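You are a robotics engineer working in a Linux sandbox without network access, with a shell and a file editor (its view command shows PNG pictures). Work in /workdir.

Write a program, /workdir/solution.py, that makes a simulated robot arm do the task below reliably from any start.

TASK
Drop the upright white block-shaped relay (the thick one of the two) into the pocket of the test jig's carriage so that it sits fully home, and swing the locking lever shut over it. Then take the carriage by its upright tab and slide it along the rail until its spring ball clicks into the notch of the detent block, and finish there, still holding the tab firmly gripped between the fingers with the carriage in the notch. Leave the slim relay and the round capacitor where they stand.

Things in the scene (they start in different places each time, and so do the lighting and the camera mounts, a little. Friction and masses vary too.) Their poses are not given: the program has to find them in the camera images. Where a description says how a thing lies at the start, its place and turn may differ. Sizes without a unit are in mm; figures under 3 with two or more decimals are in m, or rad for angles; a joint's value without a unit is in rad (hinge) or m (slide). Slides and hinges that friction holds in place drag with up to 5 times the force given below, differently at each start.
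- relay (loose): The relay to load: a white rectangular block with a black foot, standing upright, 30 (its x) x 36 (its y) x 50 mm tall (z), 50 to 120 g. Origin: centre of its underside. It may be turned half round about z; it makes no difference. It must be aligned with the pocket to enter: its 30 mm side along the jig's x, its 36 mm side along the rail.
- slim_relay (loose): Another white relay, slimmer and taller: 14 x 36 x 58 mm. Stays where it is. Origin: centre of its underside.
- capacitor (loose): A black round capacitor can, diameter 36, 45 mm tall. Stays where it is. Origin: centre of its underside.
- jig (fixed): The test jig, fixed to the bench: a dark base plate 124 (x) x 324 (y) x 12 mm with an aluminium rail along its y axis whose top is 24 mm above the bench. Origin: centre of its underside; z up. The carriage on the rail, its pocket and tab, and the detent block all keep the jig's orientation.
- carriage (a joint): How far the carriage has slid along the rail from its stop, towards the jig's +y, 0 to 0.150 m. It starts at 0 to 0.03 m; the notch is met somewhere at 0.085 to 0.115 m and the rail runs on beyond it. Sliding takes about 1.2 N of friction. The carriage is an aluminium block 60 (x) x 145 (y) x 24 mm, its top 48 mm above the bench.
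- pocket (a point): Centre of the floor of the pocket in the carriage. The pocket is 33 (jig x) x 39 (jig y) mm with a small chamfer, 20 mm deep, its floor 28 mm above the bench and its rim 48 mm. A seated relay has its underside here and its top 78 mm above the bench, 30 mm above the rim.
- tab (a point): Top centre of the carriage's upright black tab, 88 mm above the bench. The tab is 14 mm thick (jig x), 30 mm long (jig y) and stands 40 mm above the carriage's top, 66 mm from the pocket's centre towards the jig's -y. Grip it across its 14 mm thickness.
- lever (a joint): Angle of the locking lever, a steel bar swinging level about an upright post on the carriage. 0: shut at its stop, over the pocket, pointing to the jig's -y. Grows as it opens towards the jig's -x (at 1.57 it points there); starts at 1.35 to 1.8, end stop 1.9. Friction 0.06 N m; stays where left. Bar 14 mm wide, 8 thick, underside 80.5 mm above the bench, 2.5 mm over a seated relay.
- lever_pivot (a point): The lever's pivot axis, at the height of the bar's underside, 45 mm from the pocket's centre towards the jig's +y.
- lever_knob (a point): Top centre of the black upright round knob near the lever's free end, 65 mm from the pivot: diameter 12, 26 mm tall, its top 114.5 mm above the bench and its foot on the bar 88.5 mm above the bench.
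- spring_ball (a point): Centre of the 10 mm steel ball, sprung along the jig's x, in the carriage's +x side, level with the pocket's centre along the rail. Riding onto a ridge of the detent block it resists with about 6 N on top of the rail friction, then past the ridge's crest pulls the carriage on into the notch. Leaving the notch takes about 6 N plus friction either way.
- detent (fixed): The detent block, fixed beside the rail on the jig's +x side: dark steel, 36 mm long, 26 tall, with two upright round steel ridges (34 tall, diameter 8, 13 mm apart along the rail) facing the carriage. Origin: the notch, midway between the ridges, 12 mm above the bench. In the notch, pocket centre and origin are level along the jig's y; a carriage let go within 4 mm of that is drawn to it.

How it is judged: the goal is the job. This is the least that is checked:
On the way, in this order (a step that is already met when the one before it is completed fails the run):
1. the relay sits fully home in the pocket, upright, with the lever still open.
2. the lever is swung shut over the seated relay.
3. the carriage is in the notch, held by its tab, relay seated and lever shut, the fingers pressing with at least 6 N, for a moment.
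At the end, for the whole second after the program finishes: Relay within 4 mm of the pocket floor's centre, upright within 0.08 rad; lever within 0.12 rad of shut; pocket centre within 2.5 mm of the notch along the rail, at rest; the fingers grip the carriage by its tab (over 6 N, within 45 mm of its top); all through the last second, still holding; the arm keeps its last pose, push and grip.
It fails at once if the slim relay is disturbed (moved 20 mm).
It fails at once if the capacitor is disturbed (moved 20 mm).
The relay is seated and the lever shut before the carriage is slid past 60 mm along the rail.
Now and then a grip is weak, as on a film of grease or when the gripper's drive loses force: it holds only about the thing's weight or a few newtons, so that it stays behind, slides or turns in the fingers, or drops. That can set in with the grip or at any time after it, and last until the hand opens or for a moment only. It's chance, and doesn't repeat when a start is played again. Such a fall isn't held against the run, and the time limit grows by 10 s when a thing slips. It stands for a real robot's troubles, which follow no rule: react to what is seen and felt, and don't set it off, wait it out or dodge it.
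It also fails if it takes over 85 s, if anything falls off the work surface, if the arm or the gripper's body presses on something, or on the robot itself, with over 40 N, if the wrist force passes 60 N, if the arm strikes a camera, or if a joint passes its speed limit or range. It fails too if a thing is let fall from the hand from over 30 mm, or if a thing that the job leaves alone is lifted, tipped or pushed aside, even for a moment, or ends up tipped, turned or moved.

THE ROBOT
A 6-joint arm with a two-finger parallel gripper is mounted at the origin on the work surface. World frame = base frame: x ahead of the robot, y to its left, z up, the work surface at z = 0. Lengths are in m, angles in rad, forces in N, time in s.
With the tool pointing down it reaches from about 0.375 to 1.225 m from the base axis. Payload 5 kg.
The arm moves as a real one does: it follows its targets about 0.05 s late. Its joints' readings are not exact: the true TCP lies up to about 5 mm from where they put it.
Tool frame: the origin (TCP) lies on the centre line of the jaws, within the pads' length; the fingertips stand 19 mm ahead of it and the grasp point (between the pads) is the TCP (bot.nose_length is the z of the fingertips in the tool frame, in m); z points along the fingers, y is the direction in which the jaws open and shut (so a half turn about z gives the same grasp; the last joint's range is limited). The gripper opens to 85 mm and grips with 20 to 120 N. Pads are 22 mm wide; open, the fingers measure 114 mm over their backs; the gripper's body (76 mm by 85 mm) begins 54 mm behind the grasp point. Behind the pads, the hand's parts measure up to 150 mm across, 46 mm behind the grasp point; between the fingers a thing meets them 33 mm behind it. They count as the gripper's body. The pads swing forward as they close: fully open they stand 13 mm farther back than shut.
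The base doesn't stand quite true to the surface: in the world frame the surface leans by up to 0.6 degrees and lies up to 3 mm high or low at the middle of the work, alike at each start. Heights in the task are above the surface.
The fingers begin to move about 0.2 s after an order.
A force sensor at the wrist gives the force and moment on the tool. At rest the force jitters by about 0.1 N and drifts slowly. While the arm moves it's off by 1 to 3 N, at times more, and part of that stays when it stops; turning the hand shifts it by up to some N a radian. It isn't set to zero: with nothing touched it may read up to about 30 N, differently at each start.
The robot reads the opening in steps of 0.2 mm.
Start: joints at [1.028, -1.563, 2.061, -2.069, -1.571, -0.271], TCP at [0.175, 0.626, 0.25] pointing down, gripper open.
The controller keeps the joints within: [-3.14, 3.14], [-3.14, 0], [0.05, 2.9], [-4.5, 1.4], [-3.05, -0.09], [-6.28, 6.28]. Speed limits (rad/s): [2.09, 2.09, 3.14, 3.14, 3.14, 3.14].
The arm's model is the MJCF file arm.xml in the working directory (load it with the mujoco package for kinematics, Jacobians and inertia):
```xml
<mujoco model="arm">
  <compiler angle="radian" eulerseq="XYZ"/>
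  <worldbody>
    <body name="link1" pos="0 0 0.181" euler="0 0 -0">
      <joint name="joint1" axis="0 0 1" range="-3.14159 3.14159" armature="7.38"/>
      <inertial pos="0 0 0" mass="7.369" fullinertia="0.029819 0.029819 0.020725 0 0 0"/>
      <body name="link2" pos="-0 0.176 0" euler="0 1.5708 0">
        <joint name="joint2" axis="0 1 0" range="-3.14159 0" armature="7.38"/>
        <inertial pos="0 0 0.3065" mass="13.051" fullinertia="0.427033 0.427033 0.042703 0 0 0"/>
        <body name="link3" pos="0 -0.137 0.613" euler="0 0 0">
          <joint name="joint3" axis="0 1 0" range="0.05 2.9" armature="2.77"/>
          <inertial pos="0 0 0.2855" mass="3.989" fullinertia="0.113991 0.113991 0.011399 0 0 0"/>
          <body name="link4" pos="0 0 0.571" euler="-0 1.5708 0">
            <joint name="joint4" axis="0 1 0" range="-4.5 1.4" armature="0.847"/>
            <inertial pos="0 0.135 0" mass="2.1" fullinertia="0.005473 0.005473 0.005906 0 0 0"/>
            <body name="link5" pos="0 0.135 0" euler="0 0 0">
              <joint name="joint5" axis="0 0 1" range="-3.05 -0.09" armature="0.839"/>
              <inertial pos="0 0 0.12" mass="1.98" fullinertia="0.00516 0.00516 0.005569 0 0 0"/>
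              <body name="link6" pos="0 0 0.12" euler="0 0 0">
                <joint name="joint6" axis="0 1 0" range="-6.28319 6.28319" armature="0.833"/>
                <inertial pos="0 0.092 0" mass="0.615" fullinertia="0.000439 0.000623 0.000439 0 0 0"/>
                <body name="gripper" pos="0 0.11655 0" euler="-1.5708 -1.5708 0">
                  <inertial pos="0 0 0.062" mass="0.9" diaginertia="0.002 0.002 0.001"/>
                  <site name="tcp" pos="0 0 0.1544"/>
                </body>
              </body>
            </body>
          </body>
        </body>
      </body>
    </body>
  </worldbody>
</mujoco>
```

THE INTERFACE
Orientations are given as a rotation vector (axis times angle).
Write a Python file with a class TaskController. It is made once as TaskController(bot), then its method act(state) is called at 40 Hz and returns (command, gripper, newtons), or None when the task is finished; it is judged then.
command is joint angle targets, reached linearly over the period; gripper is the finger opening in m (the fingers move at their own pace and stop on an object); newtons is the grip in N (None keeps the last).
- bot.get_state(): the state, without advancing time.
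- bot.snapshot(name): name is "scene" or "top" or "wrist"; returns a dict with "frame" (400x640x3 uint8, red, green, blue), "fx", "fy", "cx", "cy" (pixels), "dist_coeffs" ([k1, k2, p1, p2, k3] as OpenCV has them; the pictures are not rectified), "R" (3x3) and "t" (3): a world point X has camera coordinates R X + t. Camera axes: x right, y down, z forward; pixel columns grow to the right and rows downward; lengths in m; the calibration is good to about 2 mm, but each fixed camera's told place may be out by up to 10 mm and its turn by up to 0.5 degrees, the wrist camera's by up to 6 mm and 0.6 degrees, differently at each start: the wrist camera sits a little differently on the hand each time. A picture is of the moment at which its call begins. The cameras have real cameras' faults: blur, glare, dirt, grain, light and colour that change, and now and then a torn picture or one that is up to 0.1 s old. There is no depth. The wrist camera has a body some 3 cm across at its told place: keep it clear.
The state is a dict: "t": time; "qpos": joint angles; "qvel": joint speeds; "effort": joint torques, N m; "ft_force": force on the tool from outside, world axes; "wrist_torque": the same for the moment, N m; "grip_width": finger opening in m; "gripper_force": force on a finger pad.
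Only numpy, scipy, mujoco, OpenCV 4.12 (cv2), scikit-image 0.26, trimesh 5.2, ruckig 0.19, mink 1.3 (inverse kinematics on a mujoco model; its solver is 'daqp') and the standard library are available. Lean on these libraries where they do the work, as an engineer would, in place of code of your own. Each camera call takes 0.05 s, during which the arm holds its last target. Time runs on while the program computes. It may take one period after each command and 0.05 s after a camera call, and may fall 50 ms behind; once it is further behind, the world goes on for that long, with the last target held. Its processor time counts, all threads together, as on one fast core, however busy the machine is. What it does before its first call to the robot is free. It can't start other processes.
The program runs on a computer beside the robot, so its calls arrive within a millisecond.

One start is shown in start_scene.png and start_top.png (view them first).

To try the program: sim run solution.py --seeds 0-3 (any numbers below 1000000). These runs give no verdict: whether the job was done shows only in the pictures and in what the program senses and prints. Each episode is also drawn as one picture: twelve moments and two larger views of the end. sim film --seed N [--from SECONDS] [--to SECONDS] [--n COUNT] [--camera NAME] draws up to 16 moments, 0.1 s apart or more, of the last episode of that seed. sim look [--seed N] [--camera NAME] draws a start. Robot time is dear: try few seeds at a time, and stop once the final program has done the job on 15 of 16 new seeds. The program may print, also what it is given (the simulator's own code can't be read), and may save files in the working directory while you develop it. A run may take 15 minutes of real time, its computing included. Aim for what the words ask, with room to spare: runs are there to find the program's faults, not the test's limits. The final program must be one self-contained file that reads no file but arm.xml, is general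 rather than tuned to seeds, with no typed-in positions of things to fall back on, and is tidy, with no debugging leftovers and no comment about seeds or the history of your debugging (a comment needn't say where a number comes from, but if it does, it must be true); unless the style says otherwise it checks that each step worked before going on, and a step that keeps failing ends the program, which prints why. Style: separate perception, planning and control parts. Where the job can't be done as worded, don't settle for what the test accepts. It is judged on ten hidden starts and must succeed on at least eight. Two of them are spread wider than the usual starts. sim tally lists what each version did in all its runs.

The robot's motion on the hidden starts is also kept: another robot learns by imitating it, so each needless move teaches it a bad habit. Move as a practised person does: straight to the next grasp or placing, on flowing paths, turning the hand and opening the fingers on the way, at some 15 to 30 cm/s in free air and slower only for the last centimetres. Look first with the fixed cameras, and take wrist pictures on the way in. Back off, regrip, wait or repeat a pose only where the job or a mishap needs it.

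```bash
cd /workdir; ls -la; cat arm.xml | head -5; sim --help; nproc
```

View /workdir/start_scene.png

View /workdir/start_top.png

```text
total 564
drwxr-xr-x  3 agent agent   4096 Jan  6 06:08 .
drwxr-xr-x 23 root  root    4096 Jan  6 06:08 ..
-rw-r--r--  1 agent agent   1916 Jan  1  1970 arm.xml
drwxr-xr-x  2 agent agent   4096 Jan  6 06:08 pics
-rw-r--r--  1 agent agent 269450 Jan  1  1970 start_scene.png
-rw-r--r--  1 agent agent 290185 Jan  1  1970 start_top.png
<mujoco model="arm">
  <compiler angle="radian" eulerseq="XYZ"/>
  <worldbody>
    <body name="link1" pos="0 0 0.181" euler="0 0 -0">
      <joint name="joint1" axis="0 0 1" range="-3.14159 3.14159" armature="7.38"/>
usage: sim [-h] {run,look,film,tally} ...

positional arguments:
  {run,look,film,tally}

options:
  -h, --help            show this help message and exit
4
```

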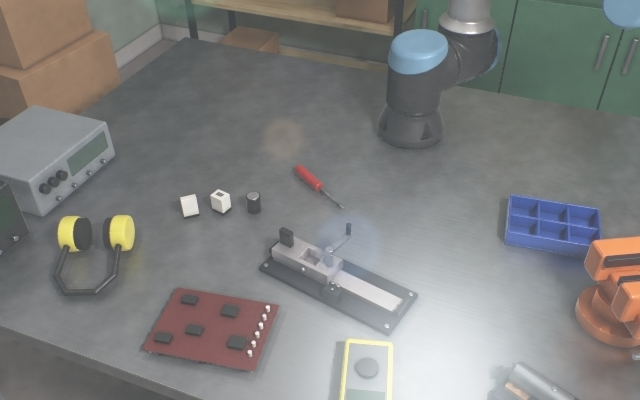

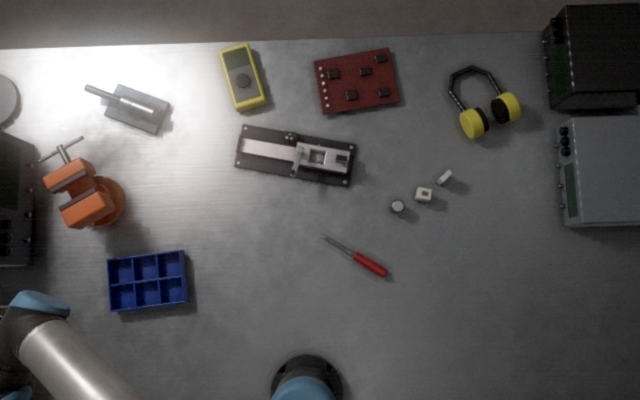

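```bash
cd /workdir; for c in run look film tally; do sim $c --help; done; ls pics; python -c "import sys;print(sys.version)"; pip list 2>/dev/null
```

```text
usage: sim run [-h] [--seeds SEEDS] [--film] program

positional arguments:
  program

options:
  -h, --help     show this help message and exit
  --seeds SEEDS
  --film
usage: sim look [-h] [--seed SEED] [--camera CAMERA]

options:
  -h, --help       show this help message and exit
  --seed SEED
  --camera CAMERA
usage: sim film [-h] [--seed SEED] [--from START] [--to STOP] [--n N]
                [--camera CAMERA]

options:
  -h, --help       show this help message and exit
  --seed SEED
  --from START
  --to STOP
  --n N
  --camera CAMERA
usage: sim tally [-h] [program]

positional arguments:
  program

options:
  -h, --help  show this help message and exit
3.13.15 (main, Aug  5 2026, 12:25:43) [GCC 15.3.0]
```

```bash
cd /workdir; time sim look --seed 1; sim look --seed 1 --camera wrist; sim look --seed 2 --camera top; ls -la pics; which gcc g++
```

```text
picture: /workdir/pics/look_1.png
picture: /workdir/pics/look_2.png
picture: /workdir/pics/look_3.png
total 820
drwxr-xr-x 2 agent agent   4096 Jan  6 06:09 .
drwxr-xr-x 3 agent agent   4096 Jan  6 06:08 ..
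-rw-r--r-- 1 agent agent 277289 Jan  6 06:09 look_1.png
-rw-r--r-- 1 agent agent 223448 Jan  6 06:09 look_2.png
-rw-r--r-- 1 agent agent 325982 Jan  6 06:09 look_3.png

real	0m5.228s
user	0m0.036s
sys	0m0.008s
which: no gcc in (/usr/local/sbin:/usr/local/bin:/usr/sbin:/usr/bin:/sbin:/bin)
which: no g++ in (/usr/local/sbin:/usr/local/bin:/usr/sbin:/usr/bin:/sbin:/bin)
```

View /workdir/pics/look_1.png

View /workdir/pics/look_2.png

View /workdir/pics/look_3.png

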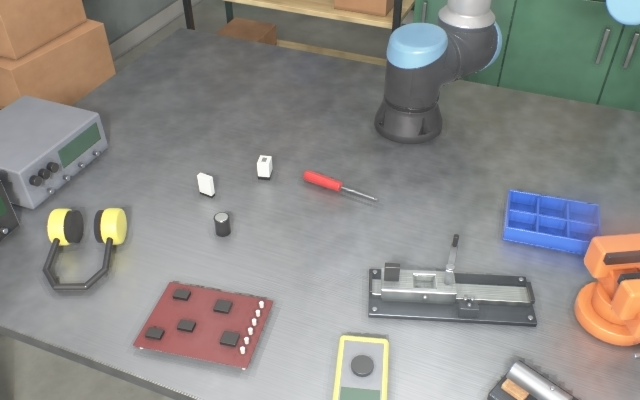

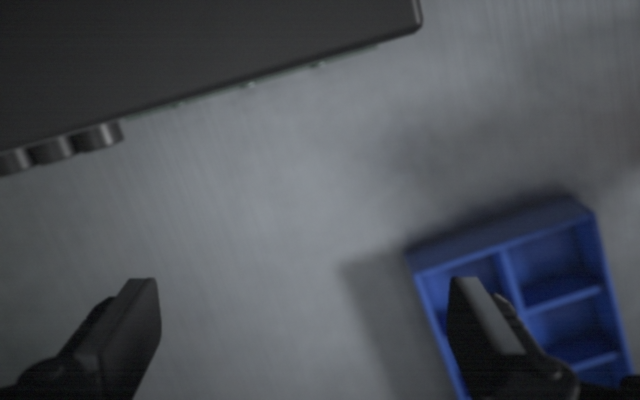

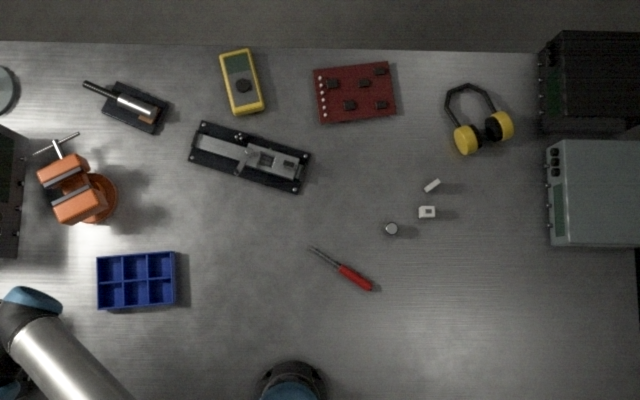

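```bash
cd /workdir; mkdir -p data dev; cat > dev/cap.py <<'E'
import pickle, os, time, numpy as np
class TaskController:
    def __init__(s, bot):
        s.bot=bot
    def act(s, st):
        d={'state':st,'nose':s.bot.nose_length}
        for n in ['top','scene','wrist']:
            d[n]=s.bot.snapshot(n)
        d['top2']=s.bot.snapshot('top'); d['scene2']=s.bot.snapshot('scene')
        k=len([f for f in os.listdir('/workdir/data') if f.startswith('s')])
        pickle.dump(d,open('/workdir/data/s%d_%d.pkl'%(k,os.getpid()),'wb'))
        if k==0:
            print(st, d['nose'], [a for a in dir(s.bot) if a[0]!='_'])
            for n in ['top','scene','wrist']:
                print(n,{a:b for a,b in d[n].items() if a!='frame'})
        print('saved',k,os.getpid())
        return None
E
time sim run dev/cap.py --seeds 0-3; ls data pics
```

```text
seed 0: ran (1.55 s)
  peaks (forces smoothed over 0.04 s; joint_speed as a share of its limit): {'wrist_N': 0.04, 'joint_speed': 0.0}
  printed:
    saved 2 1142
seed 1: ran (1.55 s)
  peaks (forces smoothed over 0.04 s; joint_speed as a share of its limit): {'wrist_N': 0.04, 'joint_speed': 0.0}
  printed:
    saved 1 1139
seed 2: ran (1.55 s)
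  peaks (forces smoothed over 0.04 s; joint_speed as a share of its limit): {'wrist_N': 0.04, 'joint_speed': 0.0}
  printed:
    {'t': 0.0, 'qpos': array([ 1.02802863, -1.56329059,  2.06121541, -2.06879584, -1.57081472,
           -0.27097566]), 'qvel': array([-0.00112255, -0.00134764,  0.00211281,  0.0015486 ,  0.00214388,
           -0.00259441]), 'effort': array([ 2.45622439e-01, -4.27010198e+01, -4.13458097e+01, -4.15472286e+00,
           -4.43752616e-03, -2.58294892e-02]), 'ft_force': array([ -0.3220776 ,  -3.09773919, -12.09424211]), 'wrist_torque': array([ 0.09327764,  0.17104168, -0.04479219]), 'gripper_force': 0.0, 'grip_width': 0.085374} 0.019 ['MotionError', 'get_state', 'nose_length', 'snapshot']
    top {'fx': 534.63, 'fy': 534.63, 'cx': 319.5, 'cy': 199.5, 'dist_coeffs': array([0., 0., 0., 0., 0.]), 'R': array([[ 0.01377475, -0.99980735,  0.01398257],
           [-0.98791954, -0.01576699, -0.15416349],
           [ 0.15435426, -0.01169009, -0.98794641]]), 't': array([-0.07241879,  0.5330035 ,  1.41835562])}
    scene {'fx': 605.4, 'fy': 605.4, 'cx': 328.0, 'cy': 205.0, 'dist_coeffs': array([0.0334, 0.    , 0.    , 0.    , 0.    ]), 'R': array([[-0.3911338 ,  0.92029062, -0.00891796],
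           [ 0.60513159,  0.24986274, -0.75589971],
           [-0.69341914, -0.30105447, -0.65462669]]), 't': array([ 0.25936195, -0.24130763,  1.74236062])}
    wrist {'fx': 493.37, 'fy': 493.37, 'cx': 316.42, 'cy': 177.2, 'dist_coeffs': array([0., 0., 0., 0., 0.]), 'R': array([[ 9.63439617e-01, -2.67925554e-01, -4.78308640e-05],
           [-2.55116600e-01, -9.17434116e-01,  3.05336148e-01],
           [-8.18512383e-02, -2.94160739e-01, -9.52244630e-01]]), 't': array([3.70890505e-04, 5.78925018e-01, 5.78442821e-01])}
    saved 0 1140
seed 3: ran (1.55 s)
  peaks (forces smoothed over 0.04 s; joint_speed as a share of its limit): {'wrist_N': 0.04, 'joint_speed': 0.0}
  printed:
    saved 3 1141
4 run
data:
s0_1140.pkl
s1_1139.pkl
s2_1142.pkl
s3_1141.pkl

pics:
look_1.png
look_2.png
look_3.png

real	0m10.919s
user	0m0.045s
sys	0m0.016s
```

```bash
cd /workdir; mv data/s2_1142.pkl data/start0.pkl; mv data/s1_1139.pkl data/start1.pkl; mv data/s0_1140.pkl data/start2.pkl; mv data/s3_1141.pkl data/start3.pkl
cat > dev/cap.py <<'E'
import pickle, os, time, numpy as np
class TaskController:
    def __init__(s, bot):
        s.bot=bot
    def act(s, st):
        d={'state':st,'nose':s.bot.nose_length}
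        for n in ['top','scene','wrist']:
            d[n]=s.bot.snapshot(n)
        d['top2']=s.bot.snapshot('top'); d['scene2']=s.bot.snapshot('scene')
        f='/workdir/data/tmp_%d_%d.pkl'%(os.getpid(),int(abs(st['ft_force'][0])*1e6))
        pickle.dump(d,open(f,'wb'))
        print('saved',f)
        return None
E
sim run dev/cap.py --seeds 4-19 > /tmp/o.txt
python - <<'E'
import re,os
s=None
for l in open('/tmp/o.txt'):
    m=re.match(r'seed (\d+)',l)
    if m: s=m[1]
    m=re.search(r'saved (\S+)',l)
    if m: os.rename(m[1],f'/workdir/data/start{s}.pkl')
E
cat > dev/mont.py <<'E'
import pickle,cv2,numpy as np
for cam in ['top','scene']:
    ims=[]
    for i in range(20):
        d=pickle.load(open(f'/workdir/data/start{i}.pkl','rb'))
        im=d[cam]['frame'][:,:,::-1]
        im=(im[70:290,130:520] if cam=='top' else im[130:350,150:570]).copy()
        cv2.putText(im,str(i),(5,15),0,.5,(0,255,0))
        ims.append(im)
    cv2.imwrite(f'/workdir/pics/m_{cam}.png',np.vstack([np.hstack(ims[r*4:r*4+4]) for r in range(5)]))
for i in range(6):
    d=pickle.load(open(f'/workdir/data/start{i}.pkl','rb'))
    for c in ['top','scene','wrist']:
        s=d[c]; print(i,c,s['fx'],s['cx'],s['cy'],s['dist_coeffs'],np.round(-s['R'].T@s['t'],4),np.round(s['R'][2],3))
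E
python dev/mont.py
```

View /workdir/pics/m_top.png

View /workdir/pics/m_scene.png

```text
0 top 534.63 319.5 199.5 [0. 0. 0. 0. 0.] [ 0.3162 -0.0743  1.4566] [ 0.148  0.005 -0.989]
0 scene 605.4 328.0 205.0 [0.0334 0.     0.     0.     0.    ] [1.4376 0.3366 0.9786] [-0.695 -0.286 -0.66 ]
0 wrist 493.37 316.42 177.2 [0. 0. 0. 0. 0.] [0.1947 0.7014 0.374 ] [-0.082 -0.294 -0.952]
1 top 534.63 319.5 199.5 [0. 0. 0. 0. 0.] [ 0.2937 -0.0624  1.4745] [ 0.156  0.012 -0.988]
1 scene 605.4 328.0 205.0 [0.0334 0.     0.     0.     0.    ] [1.4422 0.3167 0.9362] [-0.708 -0.272 -0.652]
1 wrist 493.37 316.42 177.2 [0. 0. 0. 0. 0.] [0.1947 0.7014 0.374 ] [-0.082 -0.294 -0.952]
2 top 534.63 319.5 199.5 [0. 0. 0. 0. 0.] [ 0.3086 -0.0474  1.4844] [ 0.154 -0.012 -0.988]
2 scene 605.4 328.0 205.0 [0.0334 0.     0.     0.     0.    ] [1.4557 0.3462 0.9605] [-0.693 -0.301 -0.655]
2 wrist 493.37 316.42 177.2 [0. 0. 0. 0. 0.] [0.1947 0.7014 0.3741] [-0.082 -0.294 -0.952]
3 top 534.63 319.5 199.5 [0. 0. 0. 0. 0.] [ 0.3212 -0.064   1.4844] [ 0.127  0.013 -0.992]
3 scene 605.4 328.0 205.0 [0.0334 0.     0.     0.     0.    ] [1.4562 0.3316 0.962 ] [-0.694 -0.295 -0.657]
3 wrist 493.37 316.42 177.2 [0. 0. 0. 0. 0.] [0.1947 0.7014 0.374 ] [-0.082 -0.294 -0.952]
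4 top 534.63 319.5 199.5 [0. 0. 0. 0. 0.] [ 0.2956 -0.0761  1.476 ] [ 0.157  0.021 -0.987]
4 scene 605.4 328.0 205.0 [0.0334 0.     0.     0.     0.    ] [1.4533 0.3554 0.9652] [-0.71  -0.291 -0.641]
4 wrist 493.37 316.42 177.2 [0. 0. 0. 0. 0.] [0.1947 0.7014 0.374 ] [-0.082 -0.294 -0.952]
5 top 534.63 319.5 199.5 [0. 0. 0. 0. 0.] [ 0.3058 -0.0518  1.4651] [ 0.146 -0.008 -0.989]
5 scene 605.4 328.0 205.0 [0.0334 0.     0.     0.     0.    ] [1.4459 0.3271 0.9627] [-0.697 -0.297 -0.653]
5 wrist 493.37 316.42 177.2 [0. 0. 0. 0. 0.] [0.1947 0.7014 0.374 ] [-0.082 -0.294 -0.952]
```

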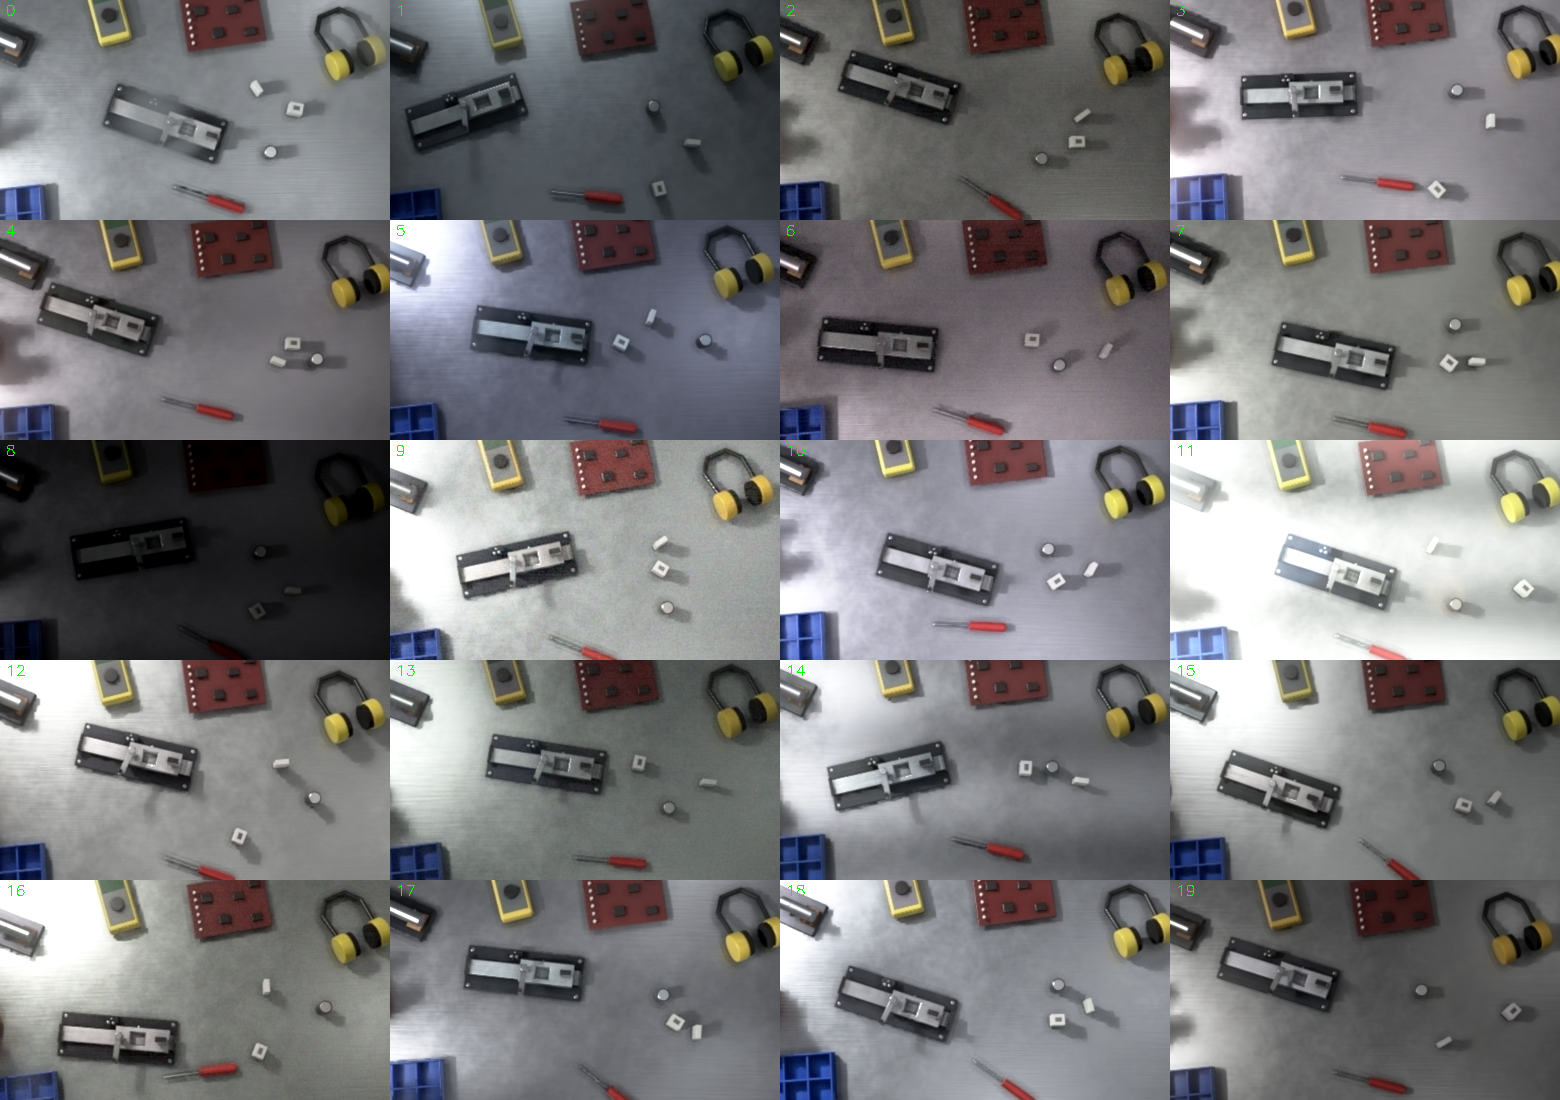

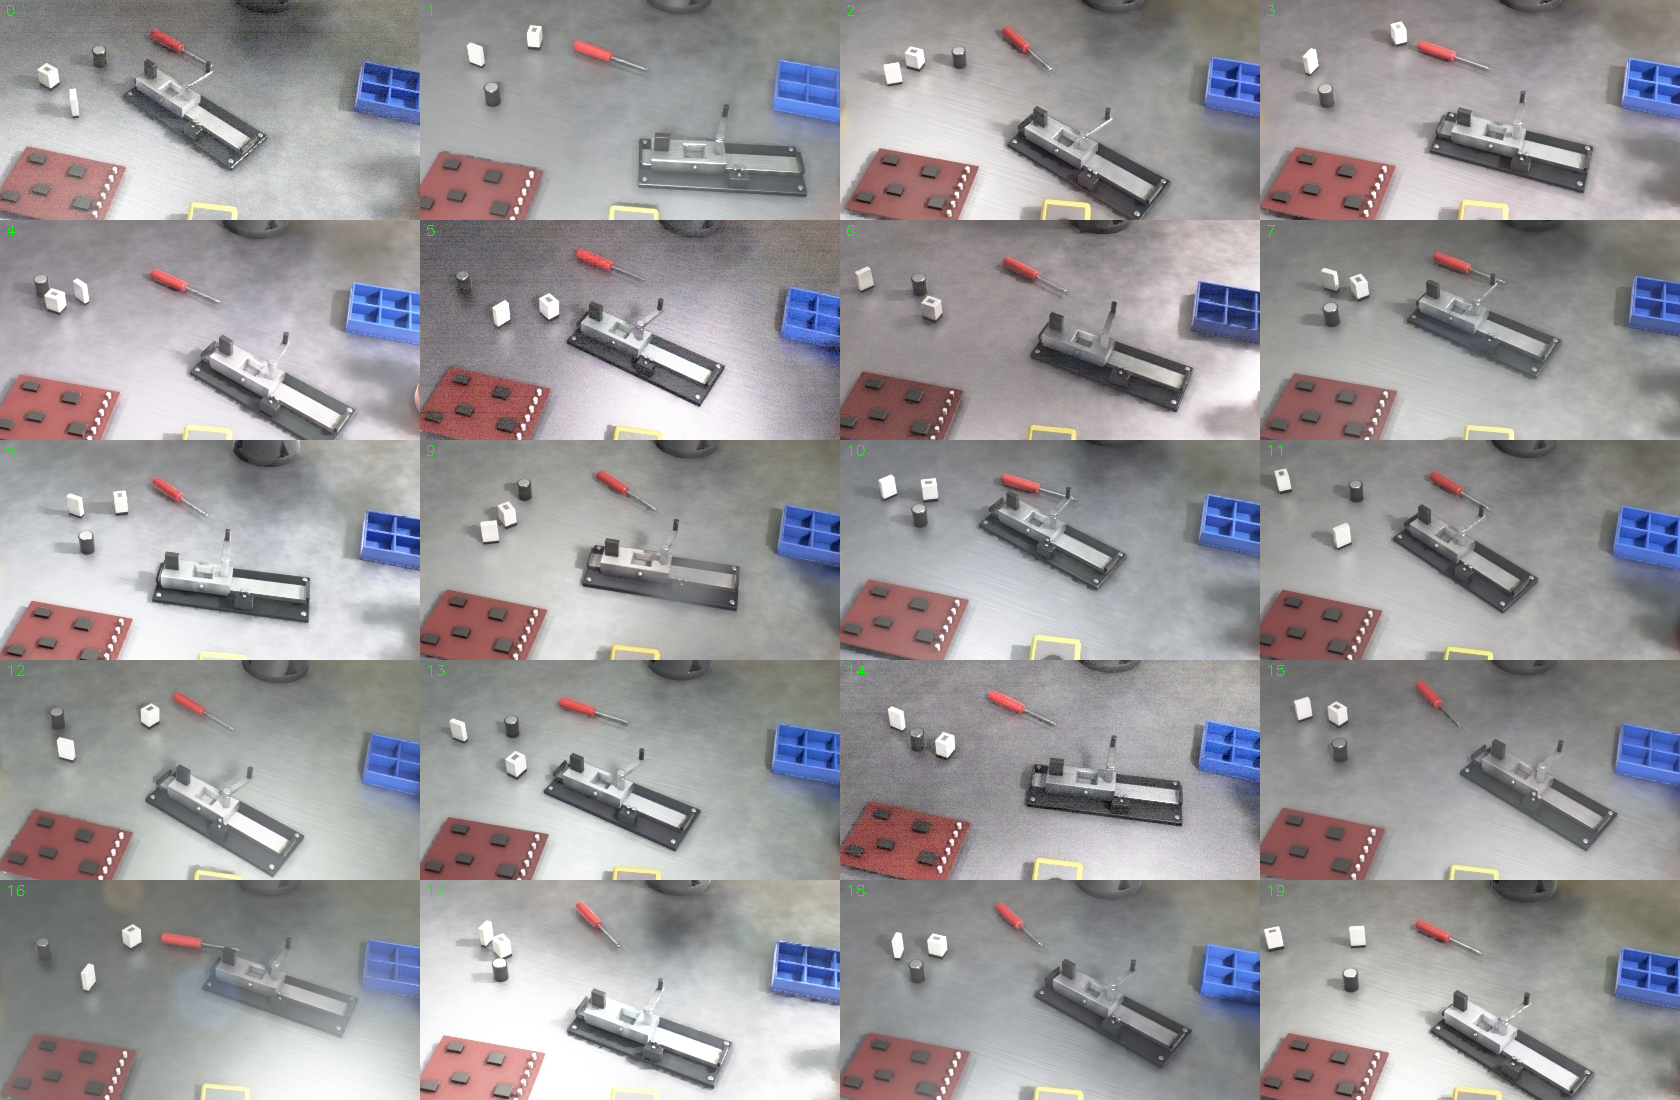

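```bash
cd /workdir; cat > dev/zoom.py <<'E'
import pickle,cv2,numpy as np
def ortho(s,z,x0,x1,y0,y1,res):
    X,Y=np.meshgrid(np.arange(x1,x0,-res),np.arange(y1,y0,-res),indexing='ij')
    P=np.stack([X,Y,np.full_like(X,z)],-1)@s['R'].T+s['t']
    p=P[...,:2]/P[...,2:]; r2=(p**2).sum(-1,keepdims=True); p=p*(1+s['dist_coeffs'][0]*r2)
    return cv2.remap(s['frame'][:,:,::-1].copy(),(p[...,0]*s['fx']+s['cx']).astype('f'),(p[...,1]*s['fy']+s['cy']).astype('f'),cv2.INTER_CUBIC)
rows=[]
for i in [3,8,11,17]:
    d=pickle.load(open(f'/workdir/data/start{i}.pkl','rb'))
    rows.append(np.hstack([cv2.normalize(ortho(d[c],.024,.42,.84,-.5,.35,.001),None,0,255,cv2.NORM_MINMAX) for c in ['top','scene']]))
cv2.imwrite('/workdir/pics/z.png',np.vstack(rows))
E
python dev/zoom.py
```

View /workdir/pics/z.png

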